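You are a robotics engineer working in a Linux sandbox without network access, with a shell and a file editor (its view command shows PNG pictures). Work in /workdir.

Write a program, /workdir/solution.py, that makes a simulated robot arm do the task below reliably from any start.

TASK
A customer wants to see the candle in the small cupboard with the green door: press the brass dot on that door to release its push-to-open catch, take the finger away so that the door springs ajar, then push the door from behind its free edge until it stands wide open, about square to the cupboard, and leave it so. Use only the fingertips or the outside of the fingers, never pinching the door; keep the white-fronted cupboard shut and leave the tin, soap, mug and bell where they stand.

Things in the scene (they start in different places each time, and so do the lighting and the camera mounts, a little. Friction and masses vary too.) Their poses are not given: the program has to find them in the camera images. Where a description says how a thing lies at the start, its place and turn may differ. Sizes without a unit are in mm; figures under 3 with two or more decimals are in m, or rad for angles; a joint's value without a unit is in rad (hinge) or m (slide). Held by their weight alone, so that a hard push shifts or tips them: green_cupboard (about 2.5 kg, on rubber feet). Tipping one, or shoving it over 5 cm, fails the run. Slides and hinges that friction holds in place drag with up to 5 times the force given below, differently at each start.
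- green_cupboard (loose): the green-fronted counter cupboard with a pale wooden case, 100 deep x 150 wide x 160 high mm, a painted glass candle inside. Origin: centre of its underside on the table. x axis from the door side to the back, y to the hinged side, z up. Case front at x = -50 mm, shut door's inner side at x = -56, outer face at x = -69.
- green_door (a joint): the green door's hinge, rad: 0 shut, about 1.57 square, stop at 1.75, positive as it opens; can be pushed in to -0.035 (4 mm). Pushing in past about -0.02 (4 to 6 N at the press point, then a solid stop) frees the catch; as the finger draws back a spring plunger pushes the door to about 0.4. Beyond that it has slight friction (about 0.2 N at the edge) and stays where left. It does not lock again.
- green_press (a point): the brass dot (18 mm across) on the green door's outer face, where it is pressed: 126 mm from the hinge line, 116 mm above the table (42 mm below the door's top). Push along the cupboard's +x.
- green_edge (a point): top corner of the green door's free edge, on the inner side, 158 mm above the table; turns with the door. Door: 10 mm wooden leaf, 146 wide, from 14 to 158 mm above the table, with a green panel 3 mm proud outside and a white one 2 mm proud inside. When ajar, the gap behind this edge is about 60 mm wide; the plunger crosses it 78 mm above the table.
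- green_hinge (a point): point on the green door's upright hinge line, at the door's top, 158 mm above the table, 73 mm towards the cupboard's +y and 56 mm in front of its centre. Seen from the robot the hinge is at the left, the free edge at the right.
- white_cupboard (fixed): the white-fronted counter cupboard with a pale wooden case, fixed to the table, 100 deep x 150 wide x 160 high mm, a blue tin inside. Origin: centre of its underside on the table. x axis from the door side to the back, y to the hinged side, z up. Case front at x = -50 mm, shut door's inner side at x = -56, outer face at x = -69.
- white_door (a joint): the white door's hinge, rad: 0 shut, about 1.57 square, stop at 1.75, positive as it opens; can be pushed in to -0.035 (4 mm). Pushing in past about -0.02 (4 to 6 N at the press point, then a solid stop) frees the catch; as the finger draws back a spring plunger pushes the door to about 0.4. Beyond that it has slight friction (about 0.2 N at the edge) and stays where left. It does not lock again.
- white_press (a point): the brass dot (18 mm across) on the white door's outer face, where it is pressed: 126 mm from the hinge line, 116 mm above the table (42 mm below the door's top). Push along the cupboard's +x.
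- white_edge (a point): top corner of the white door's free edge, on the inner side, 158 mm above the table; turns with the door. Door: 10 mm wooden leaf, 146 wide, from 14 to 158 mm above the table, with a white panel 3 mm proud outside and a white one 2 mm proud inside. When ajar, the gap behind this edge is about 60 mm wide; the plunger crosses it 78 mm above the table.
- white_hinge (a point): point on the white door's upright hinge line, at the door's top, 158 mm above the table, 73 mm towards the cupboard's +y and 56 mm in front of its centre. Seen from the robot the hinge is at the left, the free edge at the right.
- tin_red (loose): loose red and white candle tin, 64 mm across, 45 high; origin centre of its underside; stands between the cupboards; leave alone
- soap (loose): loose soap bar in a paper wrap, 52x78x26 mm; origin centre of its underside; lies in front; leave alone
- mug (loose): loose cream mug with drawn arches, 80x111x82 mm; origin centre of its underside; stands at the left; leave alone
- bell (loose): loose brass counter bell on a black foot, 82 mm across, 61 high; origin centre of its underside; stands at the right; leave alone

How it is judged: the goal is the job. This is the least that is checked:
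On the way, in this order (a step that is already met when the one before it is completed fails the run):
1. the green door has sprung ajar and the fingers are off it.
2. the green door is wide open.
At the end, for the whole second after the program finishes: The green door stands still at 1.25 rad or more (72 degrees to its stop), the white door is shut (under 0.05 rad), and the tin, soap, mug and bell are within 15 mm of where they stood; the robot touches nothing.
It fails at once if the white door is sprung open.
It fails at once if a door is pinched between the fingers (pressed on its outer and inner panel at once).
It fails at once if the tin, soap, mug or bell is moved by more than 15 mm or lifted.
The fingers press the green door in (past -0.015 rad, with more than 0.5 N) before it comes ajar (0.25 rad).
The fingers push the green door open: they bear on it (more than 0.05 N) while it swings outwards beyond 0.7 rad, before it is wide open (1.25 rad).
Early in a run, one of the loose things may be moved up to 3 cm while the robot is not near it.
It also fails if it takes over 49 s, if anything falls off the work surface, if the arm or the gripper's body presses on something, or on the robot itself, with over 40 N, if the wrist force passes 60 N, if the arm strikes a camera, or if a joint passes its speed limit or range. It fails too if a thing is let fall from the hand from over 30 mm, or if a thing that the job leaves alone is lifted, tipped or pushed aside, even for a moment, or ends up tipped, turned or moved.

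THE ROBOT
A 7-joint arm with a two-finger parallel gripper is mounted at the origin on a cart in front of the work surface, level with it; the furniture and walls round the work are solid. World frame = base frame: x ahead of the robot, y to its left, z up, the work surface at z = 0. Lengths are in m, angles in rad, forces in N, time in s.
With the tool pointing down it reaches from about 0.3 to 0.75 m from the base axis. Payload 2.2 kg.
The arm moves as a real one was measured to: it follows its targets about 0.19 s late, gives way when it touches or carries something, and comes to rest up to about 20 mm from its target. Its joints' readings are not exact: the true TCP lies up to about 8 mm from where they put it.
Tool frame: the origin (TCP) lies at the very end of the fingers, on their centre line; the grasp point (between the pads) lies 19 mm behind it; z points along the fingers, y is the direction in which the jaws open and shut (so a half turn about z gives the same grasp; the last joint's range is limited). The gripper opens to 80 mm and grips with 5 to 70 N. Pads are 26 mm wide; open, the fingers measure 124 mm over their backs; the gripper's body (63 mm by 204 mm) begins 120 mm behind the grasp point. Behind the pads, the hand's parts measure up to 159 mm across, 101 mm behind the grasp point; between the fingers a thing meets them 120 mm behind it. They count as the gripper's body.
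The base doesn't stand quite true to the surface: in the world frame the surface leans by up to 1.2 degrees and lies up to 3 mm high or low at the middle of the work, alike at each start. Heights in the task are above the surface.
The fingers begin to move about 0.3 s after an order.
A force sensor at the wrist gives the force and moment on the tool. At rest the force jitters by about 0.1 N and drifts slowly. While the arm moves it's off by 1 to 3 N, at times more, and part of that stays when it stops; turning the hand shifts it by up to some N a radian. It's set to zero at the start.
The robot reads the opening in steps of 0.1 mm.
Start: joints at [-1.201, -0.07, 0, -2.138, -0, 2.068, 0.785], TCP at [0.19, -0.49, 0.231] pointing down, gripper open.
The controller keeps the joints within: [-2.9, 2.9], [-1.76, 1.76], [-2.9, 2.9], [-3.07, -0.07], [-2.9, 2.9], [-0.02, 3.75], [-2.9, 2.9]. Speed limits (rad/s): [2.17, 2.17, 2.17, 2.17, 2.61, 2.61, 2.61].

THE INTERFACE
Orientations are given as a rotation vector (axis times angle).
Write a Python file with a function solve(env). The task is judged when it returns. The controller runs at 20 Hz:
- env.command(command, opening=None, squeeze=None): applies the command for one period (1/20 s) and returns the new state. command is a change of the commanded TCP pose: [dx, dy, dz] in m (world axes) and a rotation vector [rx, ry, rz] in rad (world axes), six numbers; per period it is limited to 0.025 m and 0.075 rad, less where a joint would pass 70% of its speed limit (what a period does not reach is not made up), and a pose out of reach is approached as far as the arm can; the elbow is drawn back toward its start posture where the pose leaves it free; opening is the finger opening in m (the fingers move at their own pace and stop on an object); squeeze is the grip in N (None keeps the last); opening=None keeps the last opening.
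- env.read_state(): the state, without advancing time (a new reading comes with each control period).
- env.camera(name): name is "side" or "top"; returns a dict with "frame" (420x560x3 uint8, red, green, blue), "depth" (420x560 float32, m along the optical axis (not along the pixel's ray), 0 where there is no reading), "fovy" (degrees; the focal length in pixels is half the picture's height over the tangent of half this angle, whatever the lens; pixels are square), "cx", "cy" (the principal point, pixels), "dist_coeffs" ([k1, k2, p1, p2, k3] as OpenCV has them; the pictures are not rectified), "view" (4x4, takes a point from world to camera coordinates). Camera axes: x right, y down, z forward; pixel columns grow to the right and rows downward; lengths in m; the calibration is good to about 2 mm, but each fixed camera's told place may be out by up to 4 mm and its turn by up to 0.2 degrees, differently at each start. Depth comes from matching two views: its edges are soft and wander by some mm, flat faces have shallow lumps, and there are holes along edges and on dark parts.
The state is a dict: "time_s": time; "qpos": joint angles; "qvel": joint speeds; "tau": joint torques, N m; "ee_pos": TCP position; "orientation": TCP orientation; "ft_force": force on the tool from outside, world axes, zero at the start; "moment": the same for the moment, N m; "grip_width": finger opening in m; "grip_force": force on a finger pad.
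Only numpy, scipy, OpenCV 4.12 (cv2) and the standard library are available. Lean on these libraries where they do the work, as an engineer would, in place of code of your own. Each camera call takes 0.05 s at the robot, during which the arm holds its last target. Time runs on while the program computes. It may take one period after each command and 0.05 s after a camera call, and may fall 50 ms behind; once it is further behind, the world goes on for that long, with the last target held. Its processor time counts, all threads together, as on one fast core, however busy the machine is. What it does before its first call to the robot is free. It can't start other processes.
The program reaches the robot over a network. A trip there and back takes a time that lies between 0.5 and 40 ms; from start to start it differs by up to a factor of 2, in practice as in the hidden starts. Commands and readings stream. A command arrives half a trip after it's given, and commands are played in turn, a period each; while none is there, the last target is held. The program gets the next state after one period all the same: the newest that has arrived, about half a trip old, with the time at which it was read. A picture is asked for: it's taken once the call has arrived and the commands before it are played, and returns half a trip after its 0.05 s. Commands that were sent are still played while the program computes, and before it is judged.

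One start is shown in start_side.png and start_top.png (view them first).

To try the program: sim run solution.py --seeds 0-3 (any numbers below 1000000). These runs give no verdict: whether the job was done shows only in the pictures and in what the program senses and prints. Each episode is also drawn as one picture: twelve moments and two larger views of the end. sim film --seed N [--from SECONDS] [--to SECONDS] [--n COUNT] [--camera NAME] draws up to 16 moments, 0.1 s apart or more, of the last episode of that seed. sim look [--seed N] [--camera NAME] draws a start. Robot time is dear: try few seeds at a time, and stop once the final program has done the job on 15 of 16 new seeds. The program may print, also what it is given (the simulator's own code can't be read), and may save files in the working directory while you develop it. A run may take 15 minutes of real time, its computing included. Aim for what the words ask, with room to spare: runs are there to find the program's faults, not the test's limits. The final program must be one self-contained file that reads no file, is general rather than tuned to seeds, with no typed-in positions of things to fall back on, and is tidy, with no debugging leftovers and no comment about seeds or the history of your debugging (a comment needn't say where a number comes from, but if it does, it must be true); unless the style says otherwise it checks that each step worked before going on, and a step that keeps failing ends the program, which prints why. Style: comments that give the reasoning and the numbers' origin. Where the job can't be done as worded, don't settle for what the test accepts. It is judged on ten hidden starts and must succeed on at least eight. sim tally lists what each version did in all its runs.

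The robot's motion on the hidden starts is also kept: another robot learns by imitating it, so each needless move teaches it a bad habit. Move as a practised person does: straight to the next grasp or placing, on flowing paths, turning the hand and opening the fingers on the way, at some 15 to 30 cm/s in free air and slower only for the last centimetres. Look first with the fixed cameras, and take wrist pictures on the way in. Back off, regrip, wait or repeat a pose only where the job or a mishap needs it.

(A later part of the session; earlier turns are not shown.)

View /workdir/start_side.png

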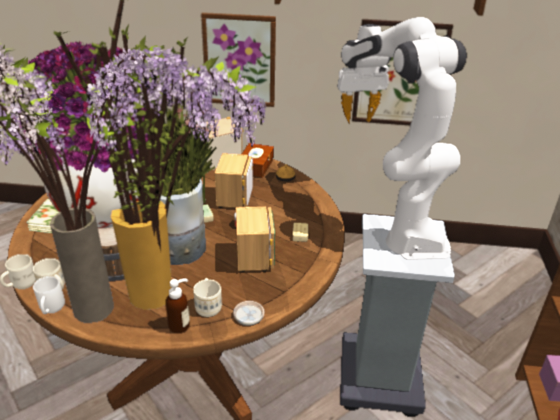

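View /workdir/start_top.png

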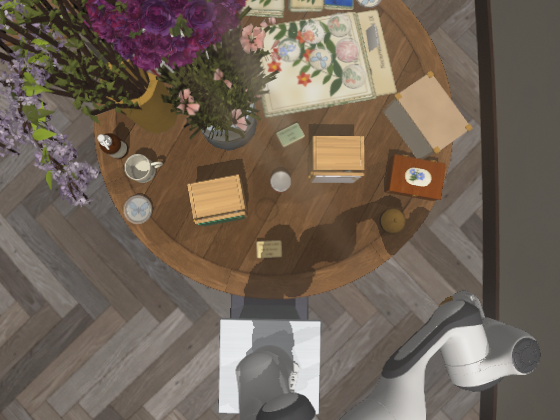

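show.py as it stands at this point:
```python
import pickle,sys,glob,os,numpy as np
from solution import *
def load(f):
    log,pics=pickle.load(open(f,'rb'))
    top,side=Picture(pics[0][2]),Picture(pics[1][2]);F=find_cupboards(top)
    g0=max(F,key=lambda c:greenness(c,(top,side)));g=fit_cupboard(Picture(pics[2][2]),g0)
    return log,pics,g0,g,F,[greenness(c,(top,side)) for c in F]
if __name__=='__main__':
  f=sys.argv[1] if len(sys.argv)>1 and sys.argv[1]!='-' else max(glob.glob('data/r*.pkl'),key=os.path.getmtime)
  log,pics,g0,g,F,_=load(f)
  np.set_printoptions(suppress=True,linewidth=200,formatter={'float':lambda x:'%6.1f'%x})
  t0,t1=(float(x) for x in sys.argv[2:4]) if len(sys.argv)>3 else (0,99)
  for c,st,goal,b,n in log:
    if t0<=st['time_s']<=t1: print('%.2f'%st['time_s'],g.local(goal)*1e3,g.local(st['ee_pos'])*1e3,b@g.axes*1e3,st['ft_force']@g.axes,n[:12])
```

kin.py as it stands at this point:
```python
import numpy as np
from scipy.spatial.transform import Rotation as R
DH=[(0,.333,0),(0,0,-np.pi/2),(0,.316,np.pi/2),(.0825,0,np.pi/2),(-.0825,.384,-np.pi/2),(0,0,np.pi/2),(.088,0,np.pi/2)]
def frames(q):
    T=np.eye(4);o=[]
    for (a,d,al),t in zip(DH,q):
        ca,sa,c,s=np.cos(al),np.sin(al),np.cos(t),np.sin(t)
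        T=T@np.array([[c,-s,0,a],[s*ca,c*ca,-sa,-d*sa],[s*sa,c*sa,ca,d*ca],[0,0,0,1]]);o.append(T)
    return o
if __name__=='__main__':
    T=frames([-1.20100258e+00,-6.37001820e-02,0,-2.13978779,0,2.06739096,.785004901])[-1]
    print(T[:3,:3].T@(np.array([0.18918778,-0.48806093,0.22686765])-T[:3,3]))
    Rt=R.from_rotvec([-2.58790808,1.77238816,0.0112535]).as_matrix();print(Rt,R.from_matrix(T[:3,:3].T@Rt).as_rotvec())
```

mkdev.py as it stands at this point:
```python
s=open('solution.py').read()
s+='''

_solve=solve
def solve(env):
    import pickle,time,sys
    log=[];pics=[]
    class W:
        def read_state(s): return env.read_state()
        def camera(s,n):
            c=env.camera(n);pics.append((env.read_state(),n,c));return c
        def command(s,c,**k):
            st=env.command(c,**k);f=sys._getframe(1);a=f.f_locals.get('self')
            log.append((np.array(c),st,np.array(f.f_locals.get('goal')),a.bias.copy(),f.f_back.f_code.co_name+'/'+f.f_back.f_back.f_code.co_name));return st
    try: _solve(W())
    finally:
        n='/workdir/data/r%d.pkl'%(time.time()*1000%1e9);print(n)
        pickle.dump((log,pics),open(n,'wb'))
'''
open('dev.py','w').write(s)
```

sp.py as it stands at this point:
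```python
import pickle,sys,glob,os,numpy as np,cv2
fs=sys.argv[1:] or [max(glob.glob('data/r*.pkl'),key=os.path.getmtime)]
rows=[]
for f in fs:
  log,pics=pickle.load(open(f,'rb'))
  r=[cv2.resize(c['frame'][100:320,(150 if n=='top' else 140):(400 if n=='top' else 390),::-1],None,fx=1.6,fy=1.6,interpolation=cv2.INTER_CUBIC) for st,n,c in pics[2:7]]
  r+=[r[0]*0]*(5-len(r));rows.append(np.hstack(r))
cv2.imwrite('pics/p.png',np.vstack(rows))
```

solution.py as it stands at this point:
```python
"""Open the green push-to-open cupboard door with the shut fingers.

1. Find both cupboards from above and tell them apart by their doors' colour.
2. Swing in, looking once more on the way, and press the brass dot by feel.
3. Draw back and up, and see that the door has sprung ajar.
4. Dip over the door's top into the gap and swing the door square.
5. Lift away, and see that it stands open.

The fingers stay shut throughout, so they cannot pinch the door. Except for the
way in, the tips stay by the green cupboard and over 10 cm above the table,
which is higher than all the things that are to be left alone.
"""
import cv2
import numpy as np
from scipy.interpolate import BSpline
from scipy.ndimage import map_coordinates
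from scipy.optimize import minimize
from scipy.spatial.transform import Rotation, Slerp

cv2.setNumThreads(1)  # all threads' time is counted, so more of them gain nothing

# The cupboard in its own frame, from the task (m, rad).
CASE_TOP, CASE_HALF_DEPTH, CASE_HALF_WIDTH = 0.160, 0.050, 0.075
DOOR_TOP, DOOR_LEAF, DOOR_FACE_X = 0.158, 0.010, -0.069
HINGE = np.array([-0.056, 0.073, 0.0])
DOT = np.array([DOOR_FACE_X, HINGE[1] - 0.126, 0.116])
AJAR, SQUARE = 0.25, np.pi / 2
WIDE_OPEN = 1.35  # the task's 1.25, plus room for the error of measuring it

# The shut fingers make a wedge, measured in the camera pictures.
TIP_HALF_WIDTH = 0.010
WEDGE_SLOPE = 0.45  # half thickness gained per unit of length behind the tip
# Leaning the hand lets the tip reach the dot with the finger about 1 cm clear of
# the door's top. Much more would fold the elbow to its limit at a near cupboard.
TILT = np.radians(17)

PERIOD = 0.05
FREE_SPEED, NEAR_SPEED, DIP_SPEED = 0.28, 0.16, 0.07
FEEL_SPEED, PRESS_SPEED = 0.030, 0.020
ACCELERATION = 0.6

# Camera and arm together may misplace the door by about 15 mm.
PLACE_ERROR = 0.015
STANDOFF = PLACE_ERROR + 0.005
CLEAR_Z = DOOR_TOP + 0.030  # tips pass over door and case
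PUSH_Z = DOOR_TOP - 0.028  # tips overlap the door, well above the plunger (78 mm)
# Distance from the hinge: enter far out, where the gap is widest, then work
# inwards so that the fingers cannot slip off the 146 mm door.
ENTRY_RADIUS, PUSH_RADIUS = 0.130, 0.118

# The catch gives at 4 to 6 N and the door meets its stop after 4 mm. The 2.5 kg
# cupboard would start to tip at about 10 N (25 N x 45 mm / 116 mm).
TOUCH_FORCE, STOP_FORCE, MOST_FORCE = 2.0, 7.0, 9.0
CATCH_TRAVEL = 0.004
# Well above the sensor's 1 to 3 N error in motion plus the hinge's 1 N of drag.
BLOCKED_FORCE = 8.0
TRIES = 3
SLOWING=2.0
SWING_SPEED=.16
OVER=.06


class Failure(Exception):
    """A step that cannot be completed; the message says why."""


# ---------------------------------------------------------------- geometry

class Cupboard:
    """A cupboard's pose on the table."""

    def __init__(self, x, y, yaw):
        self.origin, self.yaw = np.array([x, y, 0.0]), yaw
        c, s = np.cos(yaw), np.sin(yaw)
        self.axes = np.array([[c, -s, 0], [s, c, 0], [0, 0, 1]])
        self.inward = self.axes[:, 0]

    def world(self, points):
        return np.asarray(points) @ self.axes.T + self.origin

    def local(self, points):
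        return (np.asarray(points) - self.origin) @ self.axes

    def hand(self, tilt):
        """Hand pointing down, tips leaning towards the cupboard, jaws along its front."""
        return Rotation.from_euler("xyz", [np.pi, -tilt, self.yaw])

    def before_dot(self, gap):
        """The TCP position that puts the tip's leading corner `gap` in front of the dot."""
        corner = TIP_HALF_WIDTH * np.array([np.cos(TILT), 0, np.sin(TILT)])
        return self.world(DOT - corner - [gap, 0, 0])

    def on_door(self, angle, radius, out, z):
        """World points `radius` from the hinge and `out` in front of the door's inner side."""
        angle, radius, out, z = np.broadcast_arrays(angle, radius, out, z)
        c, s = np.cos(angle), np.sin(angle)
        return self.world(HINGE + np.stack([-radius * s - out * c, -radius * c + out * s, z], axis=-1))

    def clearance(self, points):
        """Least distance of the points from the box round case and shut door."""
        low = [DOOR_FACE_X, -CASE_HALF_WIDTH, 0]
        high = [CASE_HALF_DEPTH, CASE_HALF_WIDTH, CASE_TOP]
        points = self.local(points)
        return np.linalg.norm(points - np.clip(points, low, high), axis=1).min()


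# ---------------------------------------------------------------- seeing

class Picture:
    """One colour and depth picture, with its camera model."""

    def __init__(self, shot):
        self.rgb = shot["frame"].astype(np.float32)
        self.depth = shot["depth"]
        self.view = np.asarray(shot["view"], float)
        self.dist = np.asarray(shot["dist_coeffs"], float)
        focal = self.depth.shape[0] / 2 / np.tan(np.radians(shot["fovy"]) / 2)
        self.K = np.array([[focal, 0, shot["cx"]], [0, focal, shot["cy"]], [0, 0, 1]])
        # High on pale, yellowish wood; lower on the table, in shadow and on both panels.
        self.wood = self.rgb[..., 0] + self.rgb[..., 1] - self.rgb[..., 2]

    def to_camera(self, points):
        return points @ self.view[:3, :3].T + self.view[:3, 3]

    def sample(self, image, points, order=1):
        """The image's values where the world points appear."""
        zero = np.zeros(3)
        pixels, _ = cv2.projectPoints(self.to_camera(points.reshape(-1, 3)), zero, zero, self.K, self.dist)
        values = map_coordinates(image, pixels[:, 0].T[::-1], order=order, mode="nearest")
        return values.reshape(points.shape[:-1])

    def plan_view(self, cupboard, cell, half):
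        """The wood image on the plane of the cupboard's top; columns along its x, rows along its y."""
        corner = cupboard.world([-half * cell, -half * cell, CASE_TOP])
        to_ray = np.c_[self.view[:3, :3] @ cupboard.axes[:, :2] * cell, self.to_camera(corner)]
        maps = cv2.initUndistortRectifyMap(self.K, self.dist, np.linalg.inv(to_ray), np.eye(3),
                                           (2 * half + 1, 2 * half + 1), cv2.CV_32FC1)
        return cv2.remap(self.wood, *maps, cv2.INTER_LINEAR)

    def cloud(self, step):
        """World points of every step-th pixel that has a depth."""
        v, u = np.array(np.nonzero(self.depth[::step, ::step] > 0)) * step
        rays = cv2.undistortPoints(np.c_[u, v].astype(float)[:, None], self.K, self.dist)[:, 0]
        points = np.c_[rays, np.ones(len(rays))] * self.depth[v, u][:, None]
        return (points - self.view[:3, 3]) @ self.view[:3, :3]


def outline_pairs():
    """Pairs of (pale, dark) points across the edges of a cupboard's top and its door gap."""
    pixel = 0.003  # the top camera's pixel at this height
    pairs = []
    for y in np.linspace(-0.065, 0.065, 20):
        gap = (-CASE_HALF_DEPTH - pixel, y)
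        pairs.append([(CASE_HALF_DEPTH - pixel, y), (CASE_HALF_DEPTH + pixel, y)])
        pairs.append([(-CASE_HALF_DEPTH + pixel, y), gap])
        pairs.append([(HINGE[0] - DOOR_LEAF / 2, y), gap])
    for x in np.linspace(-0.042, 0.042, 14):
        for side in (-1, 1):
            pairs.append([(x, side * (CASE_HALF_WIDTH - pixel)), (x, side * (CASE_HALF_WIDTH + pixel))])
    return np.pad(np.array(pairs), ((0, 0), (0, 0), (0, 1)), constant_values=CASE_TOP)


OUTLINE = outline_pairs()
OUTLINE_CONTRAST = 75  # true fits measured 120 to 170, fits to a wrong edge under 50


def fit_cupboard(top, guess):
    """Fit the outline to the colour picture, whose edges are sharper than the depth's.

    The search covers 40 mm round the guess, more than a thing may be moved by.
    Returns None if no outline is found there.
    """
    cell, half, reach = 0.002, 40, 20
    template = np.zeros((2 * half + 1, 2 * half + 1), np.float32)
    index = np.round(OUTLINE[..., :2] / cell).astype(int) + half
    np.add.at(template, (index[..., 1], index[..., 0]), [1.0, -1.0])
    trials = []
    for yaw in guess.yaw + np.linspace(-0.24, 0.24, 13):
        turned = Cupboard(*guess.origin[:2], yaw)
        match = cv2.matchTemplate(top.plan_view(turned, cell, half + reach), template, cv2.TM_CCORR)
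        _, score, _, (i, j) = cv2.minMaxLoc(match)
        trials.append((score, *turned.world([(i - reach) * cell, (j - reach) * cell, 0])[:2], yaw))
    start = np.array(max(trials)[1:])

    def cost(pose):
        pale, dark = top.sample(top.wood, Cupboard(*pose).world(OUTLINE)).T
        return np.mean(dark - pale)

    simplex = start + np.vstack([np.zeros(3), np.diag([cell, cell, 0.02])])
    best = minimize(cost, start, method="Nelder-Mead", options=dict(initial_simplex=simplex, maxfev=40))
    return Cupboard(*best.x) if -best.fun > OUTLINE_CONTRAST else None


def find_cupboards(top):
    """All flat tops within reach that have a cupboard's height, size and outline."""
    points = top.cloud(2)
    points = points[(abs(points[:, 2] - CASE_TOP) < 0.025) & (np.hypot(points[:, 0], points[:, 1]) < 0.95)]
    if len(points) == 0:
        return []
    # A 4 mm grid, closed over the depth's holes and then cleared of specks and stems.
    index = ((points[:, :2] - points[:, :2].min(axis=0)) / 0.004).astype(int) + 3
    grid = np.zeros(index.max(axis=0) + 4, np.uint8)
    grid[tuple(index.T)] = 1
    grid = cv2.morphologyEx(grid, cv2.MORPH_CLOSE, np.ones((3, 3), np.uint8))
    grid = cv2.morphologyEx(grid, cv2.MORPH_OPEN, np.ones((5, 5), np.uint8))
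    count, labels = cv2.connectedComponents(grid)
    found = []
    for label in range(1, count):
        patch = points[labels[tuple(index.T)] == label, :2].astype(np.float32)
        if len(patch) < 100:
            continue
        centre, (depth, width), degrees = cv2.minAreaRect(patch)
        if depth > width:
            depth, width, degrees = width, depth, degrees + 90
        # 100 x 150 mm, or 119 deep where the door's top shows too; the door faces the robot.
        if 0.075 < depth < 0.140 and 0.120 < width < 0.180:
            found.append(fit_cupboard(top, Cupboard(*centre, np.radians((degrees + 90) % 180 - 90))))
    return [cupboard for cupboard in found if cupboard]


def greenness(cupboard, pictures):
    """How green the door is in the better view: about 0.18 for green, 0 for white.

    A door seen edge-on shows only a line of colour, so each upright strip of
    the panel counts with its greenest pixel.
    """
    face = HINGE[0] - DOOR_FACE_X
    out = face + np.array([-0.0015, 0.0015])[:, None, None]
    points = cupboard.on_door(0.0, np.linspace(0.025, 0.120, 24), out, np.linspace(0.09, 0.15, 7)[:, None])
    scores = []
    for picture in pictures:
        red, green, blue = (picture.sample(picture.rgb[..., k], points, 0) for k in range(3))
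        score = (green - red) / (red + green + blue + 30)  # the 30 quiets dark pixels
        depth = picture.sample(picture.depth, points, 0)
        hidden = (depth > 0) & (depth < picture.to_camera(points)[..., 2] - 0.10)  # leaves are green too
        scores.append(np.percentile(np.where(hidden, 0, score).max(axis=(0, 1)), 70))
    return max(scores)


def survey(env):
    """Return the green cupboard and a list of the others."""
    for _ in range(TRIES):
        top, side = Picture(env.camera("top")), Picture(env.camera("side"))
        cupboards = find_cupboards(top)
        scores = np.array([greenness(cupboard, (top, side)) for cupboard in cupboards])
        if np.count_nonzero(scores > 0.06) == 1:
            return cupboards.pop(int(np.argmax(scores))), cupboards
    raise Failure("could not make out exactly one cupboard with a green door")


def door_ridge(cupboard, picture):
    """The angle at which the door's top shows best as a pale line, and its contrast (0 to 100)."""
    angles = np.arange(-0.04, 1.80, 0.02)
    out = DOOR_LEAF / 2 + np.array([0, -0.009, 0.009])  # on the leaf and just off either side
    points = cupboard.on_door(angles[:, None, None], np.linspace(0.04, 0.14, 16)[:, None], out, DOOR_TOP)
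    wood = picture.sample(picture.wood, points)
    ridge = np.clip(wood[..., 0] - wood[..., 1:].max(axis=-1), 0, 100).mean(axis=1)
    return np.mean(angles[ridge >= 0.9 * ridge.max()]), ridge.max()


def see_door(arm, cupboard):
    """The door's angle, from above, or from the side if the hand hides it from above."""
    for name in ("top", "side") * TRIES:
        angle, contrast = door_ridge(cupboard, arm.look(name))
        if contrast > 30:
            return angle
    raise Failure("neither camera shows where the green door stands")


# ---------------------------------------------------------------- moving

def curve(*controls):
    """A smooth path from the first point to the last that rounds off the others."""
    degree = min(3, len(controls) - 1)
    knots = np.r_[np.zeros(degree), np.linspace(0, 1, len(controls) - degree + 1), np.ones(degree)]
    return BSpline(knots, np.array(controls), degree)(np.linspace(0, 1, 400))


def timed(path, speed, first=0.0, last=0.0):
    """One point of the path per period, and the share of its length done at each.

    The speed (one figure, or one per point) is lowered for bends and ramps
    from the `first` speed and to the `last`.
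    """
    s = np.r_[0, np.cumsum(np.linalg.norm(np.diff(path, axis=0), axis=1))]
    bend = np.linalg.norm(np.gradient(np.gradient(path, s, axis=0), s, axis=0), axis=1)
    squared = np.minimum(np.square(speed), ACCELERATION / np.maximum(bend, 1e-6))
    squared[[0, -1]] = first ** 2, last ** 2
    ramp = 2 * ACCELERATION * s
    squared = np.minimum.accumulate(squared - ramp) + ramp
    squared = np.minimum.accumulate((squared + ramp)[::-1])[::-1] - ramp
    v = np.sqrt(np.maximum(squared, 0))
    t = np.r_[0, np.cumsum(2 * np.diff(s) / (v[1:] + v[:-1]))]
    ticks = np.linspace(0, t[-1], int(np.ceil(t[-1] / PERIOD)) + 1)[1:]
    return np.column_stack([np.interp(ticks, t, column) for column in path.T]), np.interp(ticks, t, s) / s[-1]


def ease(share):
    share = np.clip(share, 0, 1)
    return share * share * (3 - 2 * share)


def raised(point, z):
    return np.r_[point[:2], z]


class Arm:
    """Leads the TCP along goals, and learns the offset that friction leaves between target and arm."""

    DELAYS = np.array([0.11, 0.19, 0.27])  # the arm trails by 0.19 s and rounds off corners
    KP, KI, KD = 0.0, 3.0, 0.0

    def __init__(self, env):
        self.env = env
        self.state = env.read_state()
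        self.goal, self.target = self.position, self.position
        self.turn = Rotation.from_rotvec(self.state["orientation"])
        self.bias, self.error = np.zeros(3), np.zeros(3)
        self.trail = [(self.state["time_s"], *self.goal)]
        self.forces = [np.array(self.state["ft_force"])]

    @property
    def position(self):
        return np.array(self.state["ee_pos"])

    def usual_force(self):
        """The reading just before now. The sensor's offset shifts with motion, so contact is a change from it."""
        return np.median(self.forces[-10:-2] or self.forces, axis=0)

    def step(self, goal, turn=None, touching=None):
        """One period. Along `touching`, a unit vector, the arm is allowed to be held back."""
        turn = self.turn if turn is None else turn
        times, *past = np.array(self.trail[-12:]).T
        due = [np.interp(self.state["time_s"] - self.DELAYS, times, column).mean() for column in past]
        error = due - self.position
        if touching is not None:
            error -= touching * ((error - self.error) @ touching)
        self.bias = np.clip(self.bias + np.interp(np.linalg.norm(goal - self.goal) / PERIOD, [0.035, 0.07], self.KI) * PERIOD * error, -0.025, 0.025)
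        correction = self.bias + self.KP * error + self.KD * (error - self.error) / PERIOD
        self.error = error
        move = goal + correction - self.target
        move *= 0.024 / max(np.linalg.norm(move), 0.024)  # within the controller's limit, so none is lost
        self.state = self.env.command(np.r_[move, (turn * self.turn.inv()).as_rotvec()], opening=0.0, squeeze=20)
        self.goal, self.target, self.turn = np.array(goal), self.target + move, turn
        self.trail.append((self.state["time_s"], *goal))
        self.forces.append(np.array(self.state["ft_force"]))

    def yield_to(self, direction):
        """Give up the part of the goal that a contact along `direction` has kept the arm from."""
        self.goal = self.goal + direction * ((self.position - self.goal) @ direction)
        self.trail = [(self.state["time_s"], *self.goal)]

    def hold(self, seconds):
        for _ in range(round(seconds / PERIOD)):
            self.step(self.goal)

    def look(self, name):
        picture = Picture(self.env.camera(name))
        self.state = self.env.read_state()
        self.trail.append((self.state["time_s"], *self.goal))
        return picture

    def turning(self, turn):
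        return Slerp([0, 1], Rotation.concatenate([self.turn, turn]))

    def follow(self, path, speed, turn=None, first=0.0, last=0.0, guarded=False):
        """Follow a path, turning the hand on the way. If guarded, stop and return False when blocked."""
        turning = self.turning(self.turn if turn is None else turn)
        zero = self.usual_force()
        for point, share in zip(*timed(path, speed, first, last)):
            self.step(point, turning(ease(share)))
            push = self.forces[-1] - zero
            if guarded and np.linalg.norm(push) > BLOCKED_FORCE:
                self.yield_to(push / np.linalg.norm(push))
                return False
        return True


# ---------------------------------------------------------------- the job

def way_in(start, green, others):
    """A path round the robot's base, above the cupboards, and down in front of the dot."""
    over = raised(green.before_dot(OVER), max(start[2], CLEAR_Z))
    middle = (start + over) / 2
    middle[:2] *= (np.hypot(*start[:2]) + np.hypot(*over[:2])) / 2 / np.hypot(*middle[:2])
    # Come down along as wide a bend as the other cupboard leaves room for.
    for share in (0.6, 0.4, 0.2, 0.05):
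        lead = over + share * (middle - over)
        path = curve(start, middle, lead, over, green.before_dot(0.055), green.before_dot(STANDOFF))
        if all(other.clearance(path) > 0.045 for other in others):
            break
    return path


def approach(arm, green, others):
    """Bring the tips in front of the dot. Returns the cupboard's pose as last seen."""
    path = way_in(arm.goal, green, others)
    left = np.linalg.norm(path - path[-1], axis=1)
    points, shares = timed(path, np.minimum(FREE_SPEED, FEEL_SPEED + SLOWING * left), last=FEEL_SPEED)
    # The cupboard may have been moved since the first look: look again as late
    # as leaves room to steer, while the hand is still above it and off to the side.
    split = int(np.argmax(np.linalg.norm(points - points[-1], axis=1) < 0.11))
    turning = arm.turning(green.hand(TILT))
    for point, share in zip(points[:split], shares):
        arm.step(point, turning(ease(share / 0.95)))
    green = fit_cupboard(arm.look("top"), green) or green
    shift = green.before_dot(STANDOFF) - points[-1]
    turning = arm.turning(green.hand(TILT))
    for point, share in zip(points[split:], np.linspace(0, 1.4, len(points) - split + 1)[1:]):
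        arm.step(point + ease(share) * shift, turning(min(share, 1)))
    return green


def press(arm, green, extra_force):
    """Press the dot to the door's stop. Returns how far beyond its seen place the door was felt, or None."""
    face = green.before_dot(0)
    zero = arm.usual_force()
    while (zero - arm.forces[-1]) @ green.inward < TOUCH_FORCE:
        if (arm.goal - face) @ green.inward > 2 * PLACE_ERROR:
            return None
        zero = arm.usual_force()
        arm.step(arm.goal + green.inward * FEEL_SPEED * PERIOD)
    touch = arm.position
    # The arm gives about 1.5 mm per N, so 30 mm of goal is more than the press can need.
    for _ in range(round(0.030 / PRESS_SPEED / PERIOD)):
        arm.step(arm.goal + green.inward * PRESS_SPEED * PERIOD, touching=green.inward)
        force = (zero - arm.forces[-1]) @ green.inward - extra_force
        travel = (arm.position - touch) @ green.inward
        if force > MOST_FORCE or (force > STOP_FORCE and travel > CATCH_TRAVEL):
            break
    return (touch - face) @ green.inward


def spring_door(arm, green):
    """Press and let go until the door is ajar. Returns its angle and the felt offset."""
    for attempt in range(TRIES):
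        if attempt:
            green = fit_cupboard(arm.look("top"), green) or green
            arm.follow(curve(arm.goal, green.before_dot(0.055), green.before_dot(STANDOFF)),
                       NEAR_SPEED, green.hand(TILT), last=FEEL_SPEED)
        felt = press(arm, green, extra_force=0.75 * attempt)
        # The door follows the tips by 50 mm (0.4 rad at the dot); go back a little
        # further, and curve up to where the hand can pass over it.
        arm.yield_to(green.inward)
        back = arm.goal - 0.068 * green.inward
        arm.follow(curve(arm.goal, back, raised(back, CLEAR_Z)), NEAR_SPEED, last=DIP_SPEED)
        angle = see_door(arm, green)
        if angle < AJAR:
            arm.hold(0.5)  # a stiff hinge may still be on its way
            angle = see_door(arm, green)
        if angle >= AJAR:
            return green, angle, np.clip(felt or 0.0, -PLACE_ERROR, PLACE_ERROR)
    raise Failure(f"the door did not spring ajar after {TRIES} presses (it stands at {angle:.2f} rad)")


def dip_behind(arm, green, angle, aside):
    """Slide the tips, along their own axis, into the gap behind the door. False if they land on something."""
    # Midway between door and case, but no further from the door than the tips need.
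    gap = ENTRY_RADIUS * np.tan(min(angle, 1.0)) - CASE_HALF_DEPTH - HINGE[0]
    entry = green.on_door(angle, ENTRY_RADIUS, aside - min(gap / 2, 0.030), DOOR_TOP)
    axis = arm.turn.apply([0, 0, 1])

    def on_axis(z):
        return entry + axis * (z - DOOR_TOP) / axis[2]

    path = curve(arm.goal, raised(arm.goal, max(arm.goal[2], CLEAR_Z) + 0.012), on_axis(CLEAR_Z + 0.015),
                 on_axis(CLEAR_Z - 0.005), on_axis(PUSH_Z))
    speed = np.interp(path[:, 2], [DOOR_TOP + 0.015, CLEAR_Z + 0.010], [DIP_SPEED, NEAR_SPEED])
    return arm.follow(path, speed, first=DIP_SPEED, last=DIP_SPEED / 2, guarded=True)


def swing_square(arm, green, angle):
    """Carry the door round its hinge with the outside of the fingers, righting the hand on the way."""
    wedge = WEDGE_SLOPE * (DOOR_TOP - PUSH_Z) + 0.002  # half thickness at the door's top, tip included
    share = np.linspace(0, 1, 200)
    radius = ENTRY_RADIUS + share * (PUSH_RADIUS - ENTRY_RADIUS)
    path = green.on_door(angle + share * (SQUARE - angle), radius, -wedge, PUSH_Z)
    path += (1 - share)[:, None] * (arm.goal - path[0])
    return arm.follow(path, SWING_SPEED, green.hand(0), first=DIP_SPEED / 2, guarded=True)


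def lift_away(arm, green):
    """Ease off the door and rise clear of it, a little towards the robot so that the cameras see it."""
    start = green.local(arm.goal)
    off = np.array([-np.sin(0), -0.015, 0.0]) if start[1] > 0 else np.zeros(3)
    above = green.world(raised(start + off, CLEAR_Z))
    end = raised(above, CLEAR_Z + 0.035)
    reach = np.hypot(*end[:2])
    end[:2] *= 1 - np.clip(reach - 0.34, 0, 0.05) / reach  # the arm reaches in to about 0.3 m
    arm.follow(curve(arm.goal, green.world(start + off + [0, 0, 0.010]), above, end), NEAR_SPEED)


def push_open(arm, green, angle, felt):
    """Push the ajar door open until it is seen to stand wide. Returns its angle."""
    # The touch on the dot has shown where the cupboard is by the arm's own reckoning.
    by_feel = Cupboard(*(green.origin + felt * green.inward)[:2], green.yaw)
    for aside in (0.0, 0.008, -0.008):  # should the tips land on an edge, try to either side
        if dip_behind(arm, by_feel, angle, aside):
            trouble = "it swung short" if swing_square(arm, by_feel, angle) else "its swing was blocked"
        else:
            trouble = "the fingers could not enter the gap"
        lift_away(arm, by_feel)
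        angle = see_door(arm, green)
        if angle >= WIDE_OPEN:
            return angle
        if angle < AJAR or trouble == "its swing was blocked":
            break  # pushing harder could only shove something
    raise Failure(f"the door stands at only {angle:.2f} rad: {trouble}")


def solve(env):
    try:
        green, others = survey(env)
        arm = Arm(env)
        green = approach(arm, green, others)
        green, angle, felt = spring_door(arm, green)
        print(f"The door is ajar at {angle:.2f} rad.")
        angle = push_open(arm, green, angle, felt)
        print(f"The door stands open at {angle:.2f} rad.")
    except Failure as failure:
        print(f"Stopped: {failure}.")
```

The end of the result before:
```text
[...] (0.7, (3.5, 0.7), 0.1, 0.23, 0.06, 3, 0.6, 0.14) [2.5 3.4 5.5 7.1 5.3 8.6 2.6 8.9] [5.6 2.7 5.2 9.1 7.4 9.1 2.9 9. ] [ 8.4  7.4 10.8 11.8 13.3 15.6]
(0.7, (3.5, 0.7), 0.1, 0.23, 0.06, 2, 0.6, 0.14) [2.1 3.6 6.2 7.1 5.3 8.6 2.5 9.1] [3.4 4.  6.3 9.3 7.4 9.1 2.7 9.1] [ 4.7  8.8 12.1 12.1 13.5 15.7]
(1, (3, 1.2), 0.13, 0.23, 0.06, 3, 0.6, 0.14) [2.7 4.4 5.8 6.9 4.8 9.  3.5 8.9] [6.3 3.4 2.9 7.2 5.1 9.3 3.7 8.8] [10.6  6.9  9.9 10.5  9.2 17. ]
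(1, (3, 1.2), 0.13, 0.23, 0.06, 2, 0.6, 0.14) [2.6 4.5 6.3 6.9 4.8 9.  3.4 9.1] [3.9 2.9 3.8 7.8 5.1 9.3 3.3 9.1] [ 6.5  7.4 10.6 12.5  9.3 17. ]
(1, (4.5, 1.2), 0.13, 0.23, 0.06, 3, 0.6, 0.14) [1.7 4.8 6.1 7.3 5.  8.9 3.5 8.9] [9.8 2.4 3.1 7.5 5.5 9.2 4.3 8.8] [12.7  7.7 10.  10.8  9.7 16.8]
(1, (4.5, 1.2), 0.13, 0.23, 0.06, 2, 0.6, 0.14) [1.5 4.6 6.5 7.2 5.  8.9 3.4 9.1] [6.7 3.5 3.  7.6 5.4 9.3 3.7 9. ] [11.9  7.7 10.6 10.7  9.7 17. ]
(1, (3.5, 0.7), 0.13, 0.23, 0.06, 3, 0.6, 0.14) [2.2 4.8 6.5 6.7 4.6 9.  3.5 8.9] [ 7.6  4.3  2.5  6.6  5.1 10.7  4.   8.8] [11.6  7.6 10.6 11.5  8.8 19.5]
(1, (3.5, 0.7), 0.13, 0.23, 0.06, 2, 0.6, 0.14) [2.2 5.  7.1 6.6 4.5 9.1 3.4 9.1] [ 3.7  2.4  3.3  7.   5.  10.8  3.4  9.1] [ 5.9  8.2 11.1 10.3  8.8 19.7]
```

```bash
cd /workdir; python3 - <<'E'
from show import *
for f in sorted(glob.glob('data/r*.pkl'),key=os.path.getmtime)[1:]:
    log,pics,g0,g,F,_=load(f)
    for st,n,c in pics[2:]:
        if n=='top':
            h=fit_cupboard(Picture(c),g);print(st['time_s'],h and (g.local(h.origin)*1e3,h.yaw-g.yaw),door_ridge(g,Picture(c)))
E
sim film --seed 4 --from 4.8 --to 6.4 --n 4 --camera side; sim tally
```

View /workdir/pics/part_1_4.png

```text
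3.0417 (array([-0.03159323,  0.02157203,  0.        ]), np.float64(-0.0006272926993744488)) (np.float64(0.009999999999999998), np.float32(100.0))
7.3083 (array([-0.12338046, -0.00218721,  0.        ]), np.float64(0.0036605446919408258)) (np.float64(0.32000000000000006), np.float32(99.49422))
11.6417 (array([-0.13439582,  0.00278536,  0.        ]), np.float64(0.00010703106268988849)) (np.float64(1.55), np.float32(50.168686))
3.0833 (array([0., 0., 0.]), np.float64(0.0)) (np.float64(0.009999999999999998), np.float32(100.0))
7.35 (array([2.6765996 , 0.30956121, 0.        ]), np.float64(0.042270376192643955)) (np.float64(0.28), np.float32(98.61777))
11.1167 (array([2.79611719, 0.42634894, 0.        ]), np.float64(0.029168408482281805)) (np.float64(1.5599999999999998), np.float32(55.465897))
picture: /workdir/pics/part_1_4.png
version 1, cap.py: 6 runs, on seeds 0-5; peak wrist force 0 N, highest fall 0 mm, largest shift of a thing to be left alone 0 mm
version 2, dev.py: 1 runs, on seeds 4; peak wrist force 2 N, highest fall 0 mm, largest shift of a thing to be left alone 0 mm
version 3, dev.py: 1 runs, on seeds 4; peak wrist force 9 N, highest fall 0 mm, largest shift of a thing to be left alone 0 mm
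version 4, dev.py: 1 runs, on seeds 4; peak wrist force 7 N, highest fall 0 mm, largest shift of a thing to be left alone 0 mm
The program as it stands hasn't run.
```

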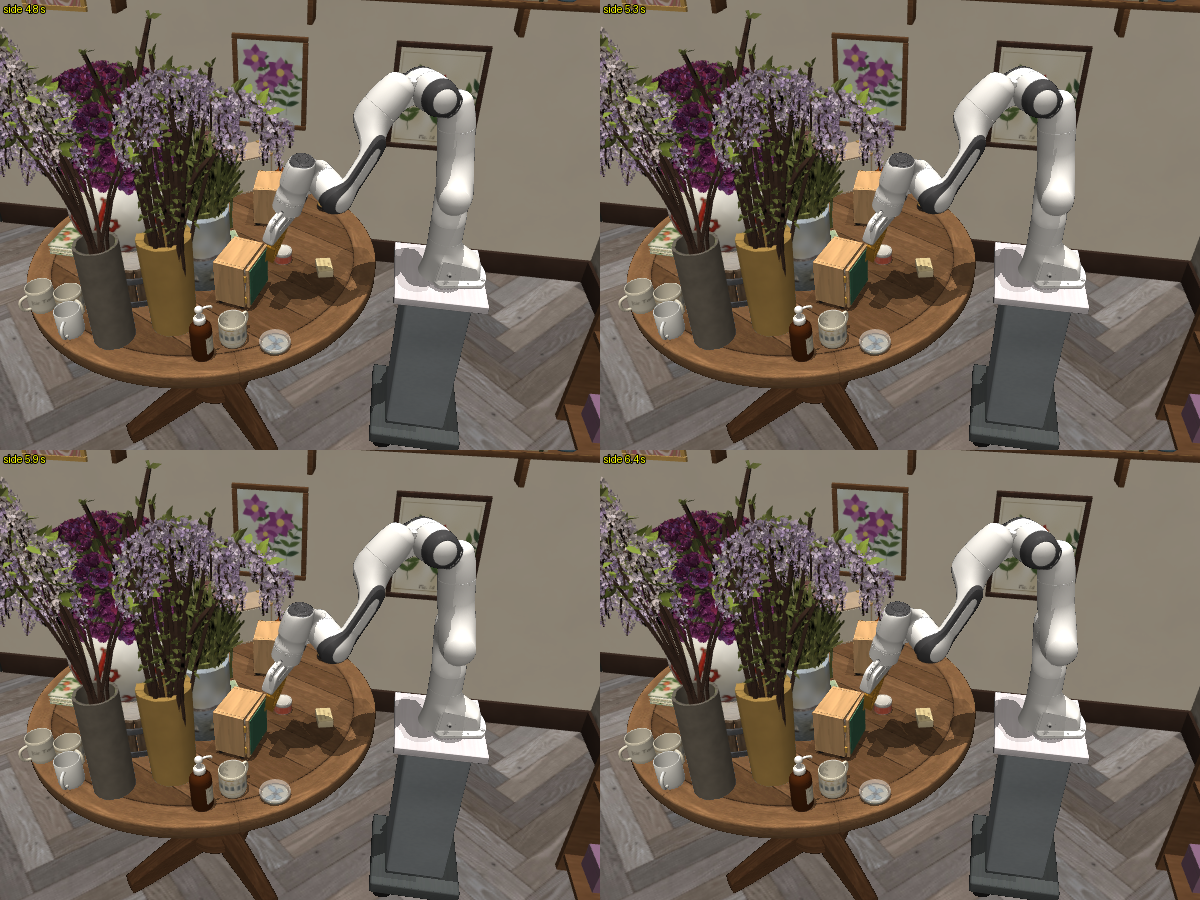

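```bash
cd /workdir; python3 - <<'E'
s=open('solution.py').read()
def rep(a,b):
    global s
    assert s.count(a)==1,(a,s.count(a));s=s.replace(a,b)
def between(a,b,new):
    global s
    i=s.index(a);j=s.index(b,i);s=s[:i]+new+s[j:]
rep("TRIES = 3\nSLOWING=2.0\nSWING_SPEED=.16\nOVER=.06","TRIES = 3")
rep("before_dot(OVER)","before_dot(0.06)")
rep("path, SWING_SPEED, green.hand(0)","path, NEAR_SPEED, green.hand(0)")
rep('''AJAR, SQUARE = 0.25, np.pi / 2
''','''SQUARE = np.pi / 2
AJAR = 0.20  # a latched door measures under 0.05 rad, a sprung one 0.3 to 0.4
''')
between("PERIOD = 0.05","# Camera and arm together",'''PERIOD = 0.05
# Speeds, m/s: across the table, round the door, past its top edge, up to the dot, and into its stop.
FREE_SPEED, NEAR_SPEED, DIP_SPEED, FEEL_SPEED, PRESS_SPEED = 0.28, 0.15, 0.065, 0.030, 0.018
ACCELERATION = 0.6  # m/s^2, along the path and in bends: full speed in half a second

''')
between("# The catch gives at","# Well above the sensor",'''# The catch gives at 4 to 6 N and the door meets its stop after 4 mm; the arm reads
# about 1 mm more than that. Pressing on would only move the cupboard: it would tip
# at about 10 N (25 N x 45 mm / 116 mm), and it can start to slide below 7 N.
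TOUCH_FORCE, MOST_FORCE = 2.0, 8.0
PRESS_TRAVEL = 0.005
''')
between("def see_door","# ------------",'''def see_door(arm, cupboard):
    """The cupboard's pose, which a push may have shifted, and its door's angle.

    The view from above is the more exact; the side view serves if the hand hides the door.
    """
    for name in ("top", "side") * TRIES:
        picture = arm.look(name)
        if name == "top":
            cupboard = fit_cupboard(picture, cupboard) or cupboard
        angle, contrast = door_ridge(cupboard, picture)
        if contrast > 30:  # a third of the door's length shows
            return cupboard, angle
    raise Failure("neither camera shows where the green door stands")


''')
between('    """Leads the TCP along',"    def __init__(self, env)",'''    """Leads the TCP along goals, making up for the 10 to 20 mm that joint friction keeps it from its target."""

    # The arm is compared with where the goals were this long ago: its 0.19 s of
    # lag plus the trip and the period, spread a little because it rounds off corners.
    DELAYS = np.array([0.17, 0.23, 0.29])
    # PID gains, tuned on a lag-and-friction model of the joints fitted to logged motion.
    # The integral is quick when creeping, and slow at speed, where it would overshoot.
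    KP, KD, KI_CREEPING, KI_MOVING = 0.7, 0.1, 3.0, 1.2

''')
between("        self.bias = np.clip(","        correction =",'''        speed = np.linalg.norm(goal - self.goal) / PERIOD
        ki = np.interp(speed, [FEEL_SPEED, DIP_SPEED], [self.KI_CREEPING, self.KI_MOVING])
        self.bias = np.clip(self.bias + ki * PERIOD * error, -0.025, 0.025)
''')
rep('''            error -= touching * ((error - self.error) @ touching)
''','''            error -= touching * (error @ touching)
            self.error -= touching * (self.error @ touching)
''')
rep("self.forces[-10:-2]","self.forces[-13:-3]")
rep('''    left = np.linalg.norm(path - path[-1], axis=1)
    points, shares = timed(path, np.minimum(FREE_SPEED, FEEL_SPEED + SLOWING * left), last=FEEL_SPEED)
''','''    # Slow down over the last 12 cm, so that the arm has caught up when it meets the dot.
    speed = np.interp(np.linalg.norm(path - path[-1], axis=1), [0, 0.12], [FEEL_SPEED, FREE_SPEED])
    points, shares = timed(path, speed, last=FEEL_SPEED)
''')
between("def press(arm","def dip_behind",'''def press(arm, green, firmer):
    """Press the dot to the door's stop; each step of `firmer` allows a little more.

    Returns how far beyond its seen place the door was felt (0 if it was not).
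    """
    face, inward = green.before_dot(0), green.inward
    touch, zero, speed = None, arm.usual_force(), FEEL_SPEED
    # Under the catch's force the arm stays up to 30 mm short of its goal.
    while (arm.goal - face) @ inward < PLACE_ERROR + (0.010 if touch is None else 0.040):
        arm.step(arm.goal + inward * speed * PERIOD, touching=None if touch is None else inward)
        force = (zero - arm.forces[-1]) @ inward
        if force < TOUCH_FORCE / 2:
            touch = None  # it was only a blip of the sensor
        elif touch is None and force > TOUCH_FORCE:
            touch = arm.position
        if touch is None:
            zero, speed = arm.usual_force(), FEEL_SPEED
            continue
        travel = (arm.position - touch) @ inward
        if travel > PRESS_TRAVEL + 0.002 * firmer or force > MOST_FORCE + 0.75 * firmer:
            break
        # Take up the arm's give briskly, and slow down once the door yields.
        speed = np.interp(travel, [0.001, 0.002], [1.5 * FEEL_SPEED, PRESS_SPEED])
    return 0.0 if touch is None else np.clip((touch - face) @ inward, -PLACE_ERROR, PLACE_ERROR)


def spring_door(arm, green):
    """Press and let go until the door is ajar. Returns the cupboard, the door's angle and the felt offset."""
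    for attempt in range(TRIES):
        if attempt:
            arm.follow(curve(arm.goal, green.before_dot(0.055), green.before_dot(STANDOFF)),
                       DIP_SPEED, green.hand(TILT), last=FEEL_SPEED)
        felt = press(arm, green, firmer=attempt)
        # The door follows the tips by up to 55 mm (from its stop to 0.4 rad); go back
        # a little further, and curve up to where the hand can pass over it.
        arm.yield_to(green.inward)
        back = arm.goal - 0.068 * green.inward
        arm.follow(curve(arm.goal, back, raised(back, CLEAR_Z)), NEAR_SPEED, first=DIP_SPEED, last=DIP_SPEED)
        green, angle = see_door(arm, green)
        if angle < AJAR:
            arm.hold(0.5)  # a stiff hinge may still be on its way
            green, angle = see_door(arm, green)
        if angle >= AJAR:
            return green, angle, felt
    raise Failure(f"the door did not spring ajar after {TRIES} presses (it stands at {angle:.2f} rad)")


''')
between("def lift_away","def solve",'''def lift_away(arm, green):
    """Ease off the door and rise clear of it, a little towards the robot so that the top camera sees it."""
    spoke = arm.goal - green.world(HINGE)
    off = np.array([-spoke[1], spoke[0], 0]) / np.hypot(*spoke[:2])  # the way the door would shut
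    beside = arm.goal + 0.012 * off
    end = raised(beside, CLEAR_Z + 0.035)
    reach = np.hypot(*end[:2])
    end[:2] *= 1 - np.clip(reach - 0.34, 0, 0.05) / reach  # the arm reaches in to about 0.3 m
    arm.follow(curve(arm.goal, beside + [0, 0, 0.012], raised(beside, CLEAR_Z), end), NEAR_SPEED)


def push_open(arm, green, angle, felt):
    """Push the ajar door open until it is seen to stand wide. Returns its angle."""
    for aside in (0.0, 0.008, -0.008):  # should the tips land on an edge, try to either side
        # The touch on the dot has shown where the cupboard is by the arm's own reckoning.
        by_feel = Cupboard(*(green.origin + felt * green.inward)[:2], green.yaw)
        entered = dip_behind(arm, by_feel, angle, aside)
        blocked = entered and not swing_square(arm, by_feel, angle)
        lift_away(arm, by_feel)
        green, angle = see_door(arm, green)
        if angle >= WIDE_OPEN:
            return angle
        if blocked:  # pushing again could only shove whatever is in the way
            raise Failure(f"something blocks the door at {angle:.2f} rad")
        if angle < AJAR:
            raise Failure(f"the door was knocked back to {angle:.2f} rad, which leaves no gap for the fingers")
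    raise Failure(f"the door stands at only {angle:.2f} rad after {TRIES} tries to push it open")


''')
open('solution.py','w').write(s)
E
cat > summ.py <<'E'
from show import *
import solution as S
from kin import frames
n=int(sys.argv[1]);fs=sorted(glob.glob('data/r*.pkl'),key=os.path.getmtime)[-n:]
np.set_printoptions(suppress=True,linewidth=220,precision=1)
def contrast(p,c):
    a,b=p.sample(p.wood,c.world(OUTLINE)).T;return round(float(np.mean(a-b)))
for f in fs:
    log,pics,g0,g,F,gs=load(f);names=np.array([l[4].split('/')[0] if l[4][:6]!='follow' else l[4].split('/')[1] for l in log])
    X=np.array([l[1]['ee_pos'] for l in log]);L=g.local(X);Fo=np.array([l[1]['ft_force'] for l in log])@g.axes;Q=np.array([l[1]['qpos'] for l in log])
    print(f,'pose',np.round([*g.origin[:2]*1e3,np.degrees(g.yaw)]),'moved %.0f'%(np.linalg.norm(g.origin-g0.origin)*1e3),'green',np.round(gs,2).tolist(),'T %.1f'%log[-1][1]['time_s'],'q4min %.2f q7 %.2f'%(Q[:,3].min(),Q[:,6].max()),'white clr %.0f'%(1e3*min([c.clearance(X) for c in F if np.linalg.norm(c.origin-g0.origin)>.05])))
    i=np.nonzero(names=='press')[0];i=i[i-i[0]==np.arange(len(i))];z=np.median(Fo[i[0]:i[0]+8,0]);k=i[np.argmax(z-Fo[i,0]>2)];face=g.local(g.before_dot(0))
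    print('   touch err',(L[k]-face)*1e3,'deepest',(L[k+np.argmax(L[k:i[-1]+8,0])]-L[k])*1e3,'F %.1f'%(z-Fo[k:i[-1]+8,0].min()),'feel %.1fs press %.1fs'%((k-i[0])*.05,(i[-1]-k)*.05),'presses',int((np.diff((names=='press')*1)==1).sum()))
    o=[]
    for st,nm,c in pics[2:]:
        p=Picture(c);h=(fit_cupboard(p,g) if nm=='top' else None);a,s=door_ridge(h or g,p)
        o.append('%s[c%s d%s a%.2f s%.0f]'%(nm,contrast(p,h) if h else None,'%.1f/%.3f'%(np.linalg.norm(h.origin-g.origin)*1e3,h.yaw-g.yaw) if h else '',a,s))
    print('  ',*o)
    d=np.nonzero(names=='dip_behind')[0]
    if len(d):
        j=d[5]+np.argmax(L[d[5]:,2]<DOOR_TOP);G=g.local(np.array([l[2] for l in log]));jj=d[5]+np.argmax(G[d[5]:,2]<DOOR_TOP);w=np.nonzero(names=='swing_square')[0]
        print('   dip at',L[j]*1e3,'err',(L[j]-G[jj])*1e3,'dF dip',abs(Fo[d]-np.median(Fo[d],0)).max(0),*(('swing',abs(Fo[w]-np.median(Fo[d],0)).max(0),'z',np.array([L[w[5:],2].min(),L[w[5:],2].max()])*1e3) if len(w) else ()))
E
python3 mkdev.py; sim run dev.py --seeds 0-3; python3 summ.py 4; python3 sp.py $(ls -tr data/r*.pkl | tail -4)
```

View /workdir/pics/p.png

```text
seed 0: ran (11.38 s)
  peaks (forces smoothed over 0.04 s; joint_speed as a share of its limit): {'wrist_N': 11.36, 'joint_speed': 0.33}
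  printed:
    The door is ajar at 0.41 rad.
    The door stands open at 1.56 rad.
    /workdir/data/r215649168.pkl
seed 1: ran (11.22 s)
  peaks (forces smoothed over 0.04 s; joint_speed as a share of its limit): {'wrist_N': 8.88, 'joint_speed': 0.48}
  printed:
    The door is ajar at 0.36 rad.
    The door stands open at 1.65 rad.
    /workdir/data/r215650468.pkl
seed 2: ran (11.13 s, 0.05 s of it while the program computed)
  peaks (forces smoothed over 0.04 s; joint_speed as a share of its limit): {'wrist_N': 8.16, 'joint_speed': 0.27}
  printed:
    The door is ajar at 0.38 rad.
    The door stands open at 1.58 rad.
    /workdir/data/r215651452.pkl
seed 3: ran (11.02 s, 0.05 s of it while the program computed)
  peaks (forces smoothed over 0.04 s; joint_speed as a share of its limit): {'wrist_N': 8.01, 'joint_speed': 0.32}
  printed:
    The door is ajar at 0.34 rad.
    The door stands open at 1.53 rad.
    /workdir/data/r215648581.pkl
seed 0 drawn, picture: /workdir/pics/film_13_0.png
seed 1 drawn, picture: /workdir/pics/film_13_1.png
seed 2 drawn, picture: /workdir/pics/film_13_2.png
seed 3 drawn, picture: /workdir/pics/film_13_3.png
4 run
data/r215648581.pkl pose [578.  40.  -8.] moved 22 green [0.0, 0.20000000298023224] T 9.7 q4min -2.86 q7 1.17 white clr 86
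   touch err [ 1.8 -0.2 -1. ] deepest [ 5.  -0.6 -1. ] F 8.0 feel 1.0s press 0.3s presses 1
   top[c136 d0.0/0.000 a0.01 s97] top[c117 d0.5/-0.000 a0.34 s99] top[c115 d0.4/-0.001 a1.53 s57]
   dip at [-71.3 -57.4 155.1] err [ 0.9  0.9 -1.7] dF dip [1.4 1.2 1.9] swing [1.6 3.4 2. ] z [125.8 133.9]
data/r215649168.pkl pose [508. 259.  13.] moved 0 green [0.18000000715255737, 0.0] T 10.0 q4min -2.85 q7 1.16 white clr 151
   touch err [-1.4 -1.5  0.8] deepest [ 4.6 -0.4 -4.1] F 10.4 feel 0.8s press 0.4s presses 1
   top[c135 d0.0/0.000 a0.01 s100] top[c102 d17.1/0.004 a0.41 s100] top[c100 d17.1/0.005 a1.56 s67]
   dip at [-81.5 -74.4 154.8] err [ 1.1  1.1 -1.7] dF dip [1.6 0.9 1.9] swing [1.7 3.  2.2] z [126.2 133.9]
data/r215650468.pkl pose [ 656. -155.   38.] moved 0 green [0.0, 0.18000000715255737] T 9.7 q4min -2.14 q7 0.80 white clr 380
   touch err [ 7.1  2.2 -0.5] deepest [ 4.7 -5.   0.9] F 8.5 feel 1.1s press 0.6s presses 1
   top[c142 d0.1/0.000 a0.01 s100] top[c108 d24.9/0.002 a0.36 s100] top[c106 d25.0/0.001 a1.64 s30] side[cNone d a1.32 s14] top[c106 d24.9/0.001 a1.65 s58]
   dip at [-56.  -78.6 155.1] err [ 0.6  1.9 -1.5] dF dip [2.2 1.3 1.4] swing [2.9 2.5 1.7] z [125.  130.8]
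data/r215651452.pkl pose [530.  64. -32.] moved 18 green [0.23000000417232513, -0.0] T 9.8 q4min -2.86 q7 1.79 white clr 248
   touch err [0.7 1.2 0.4] deepest [ 6.9 -1.7 -3.3] F 8.5 feel 0.9s press 0.4s presses 1
   top[c167 d0.1/-0.000 a0.01 s100] top[c122 d1.2/0.008 a0.38 s100] top[c112 d0.8/0.005 a1.58 s67]
   dip at [-73.6 -58.7 155.1] err [ 1.1 -0.  -1.4] dF dip [1.8 1.4 1. ] swing [2.8 2.7 1.6] z [127.7 133.8]
```

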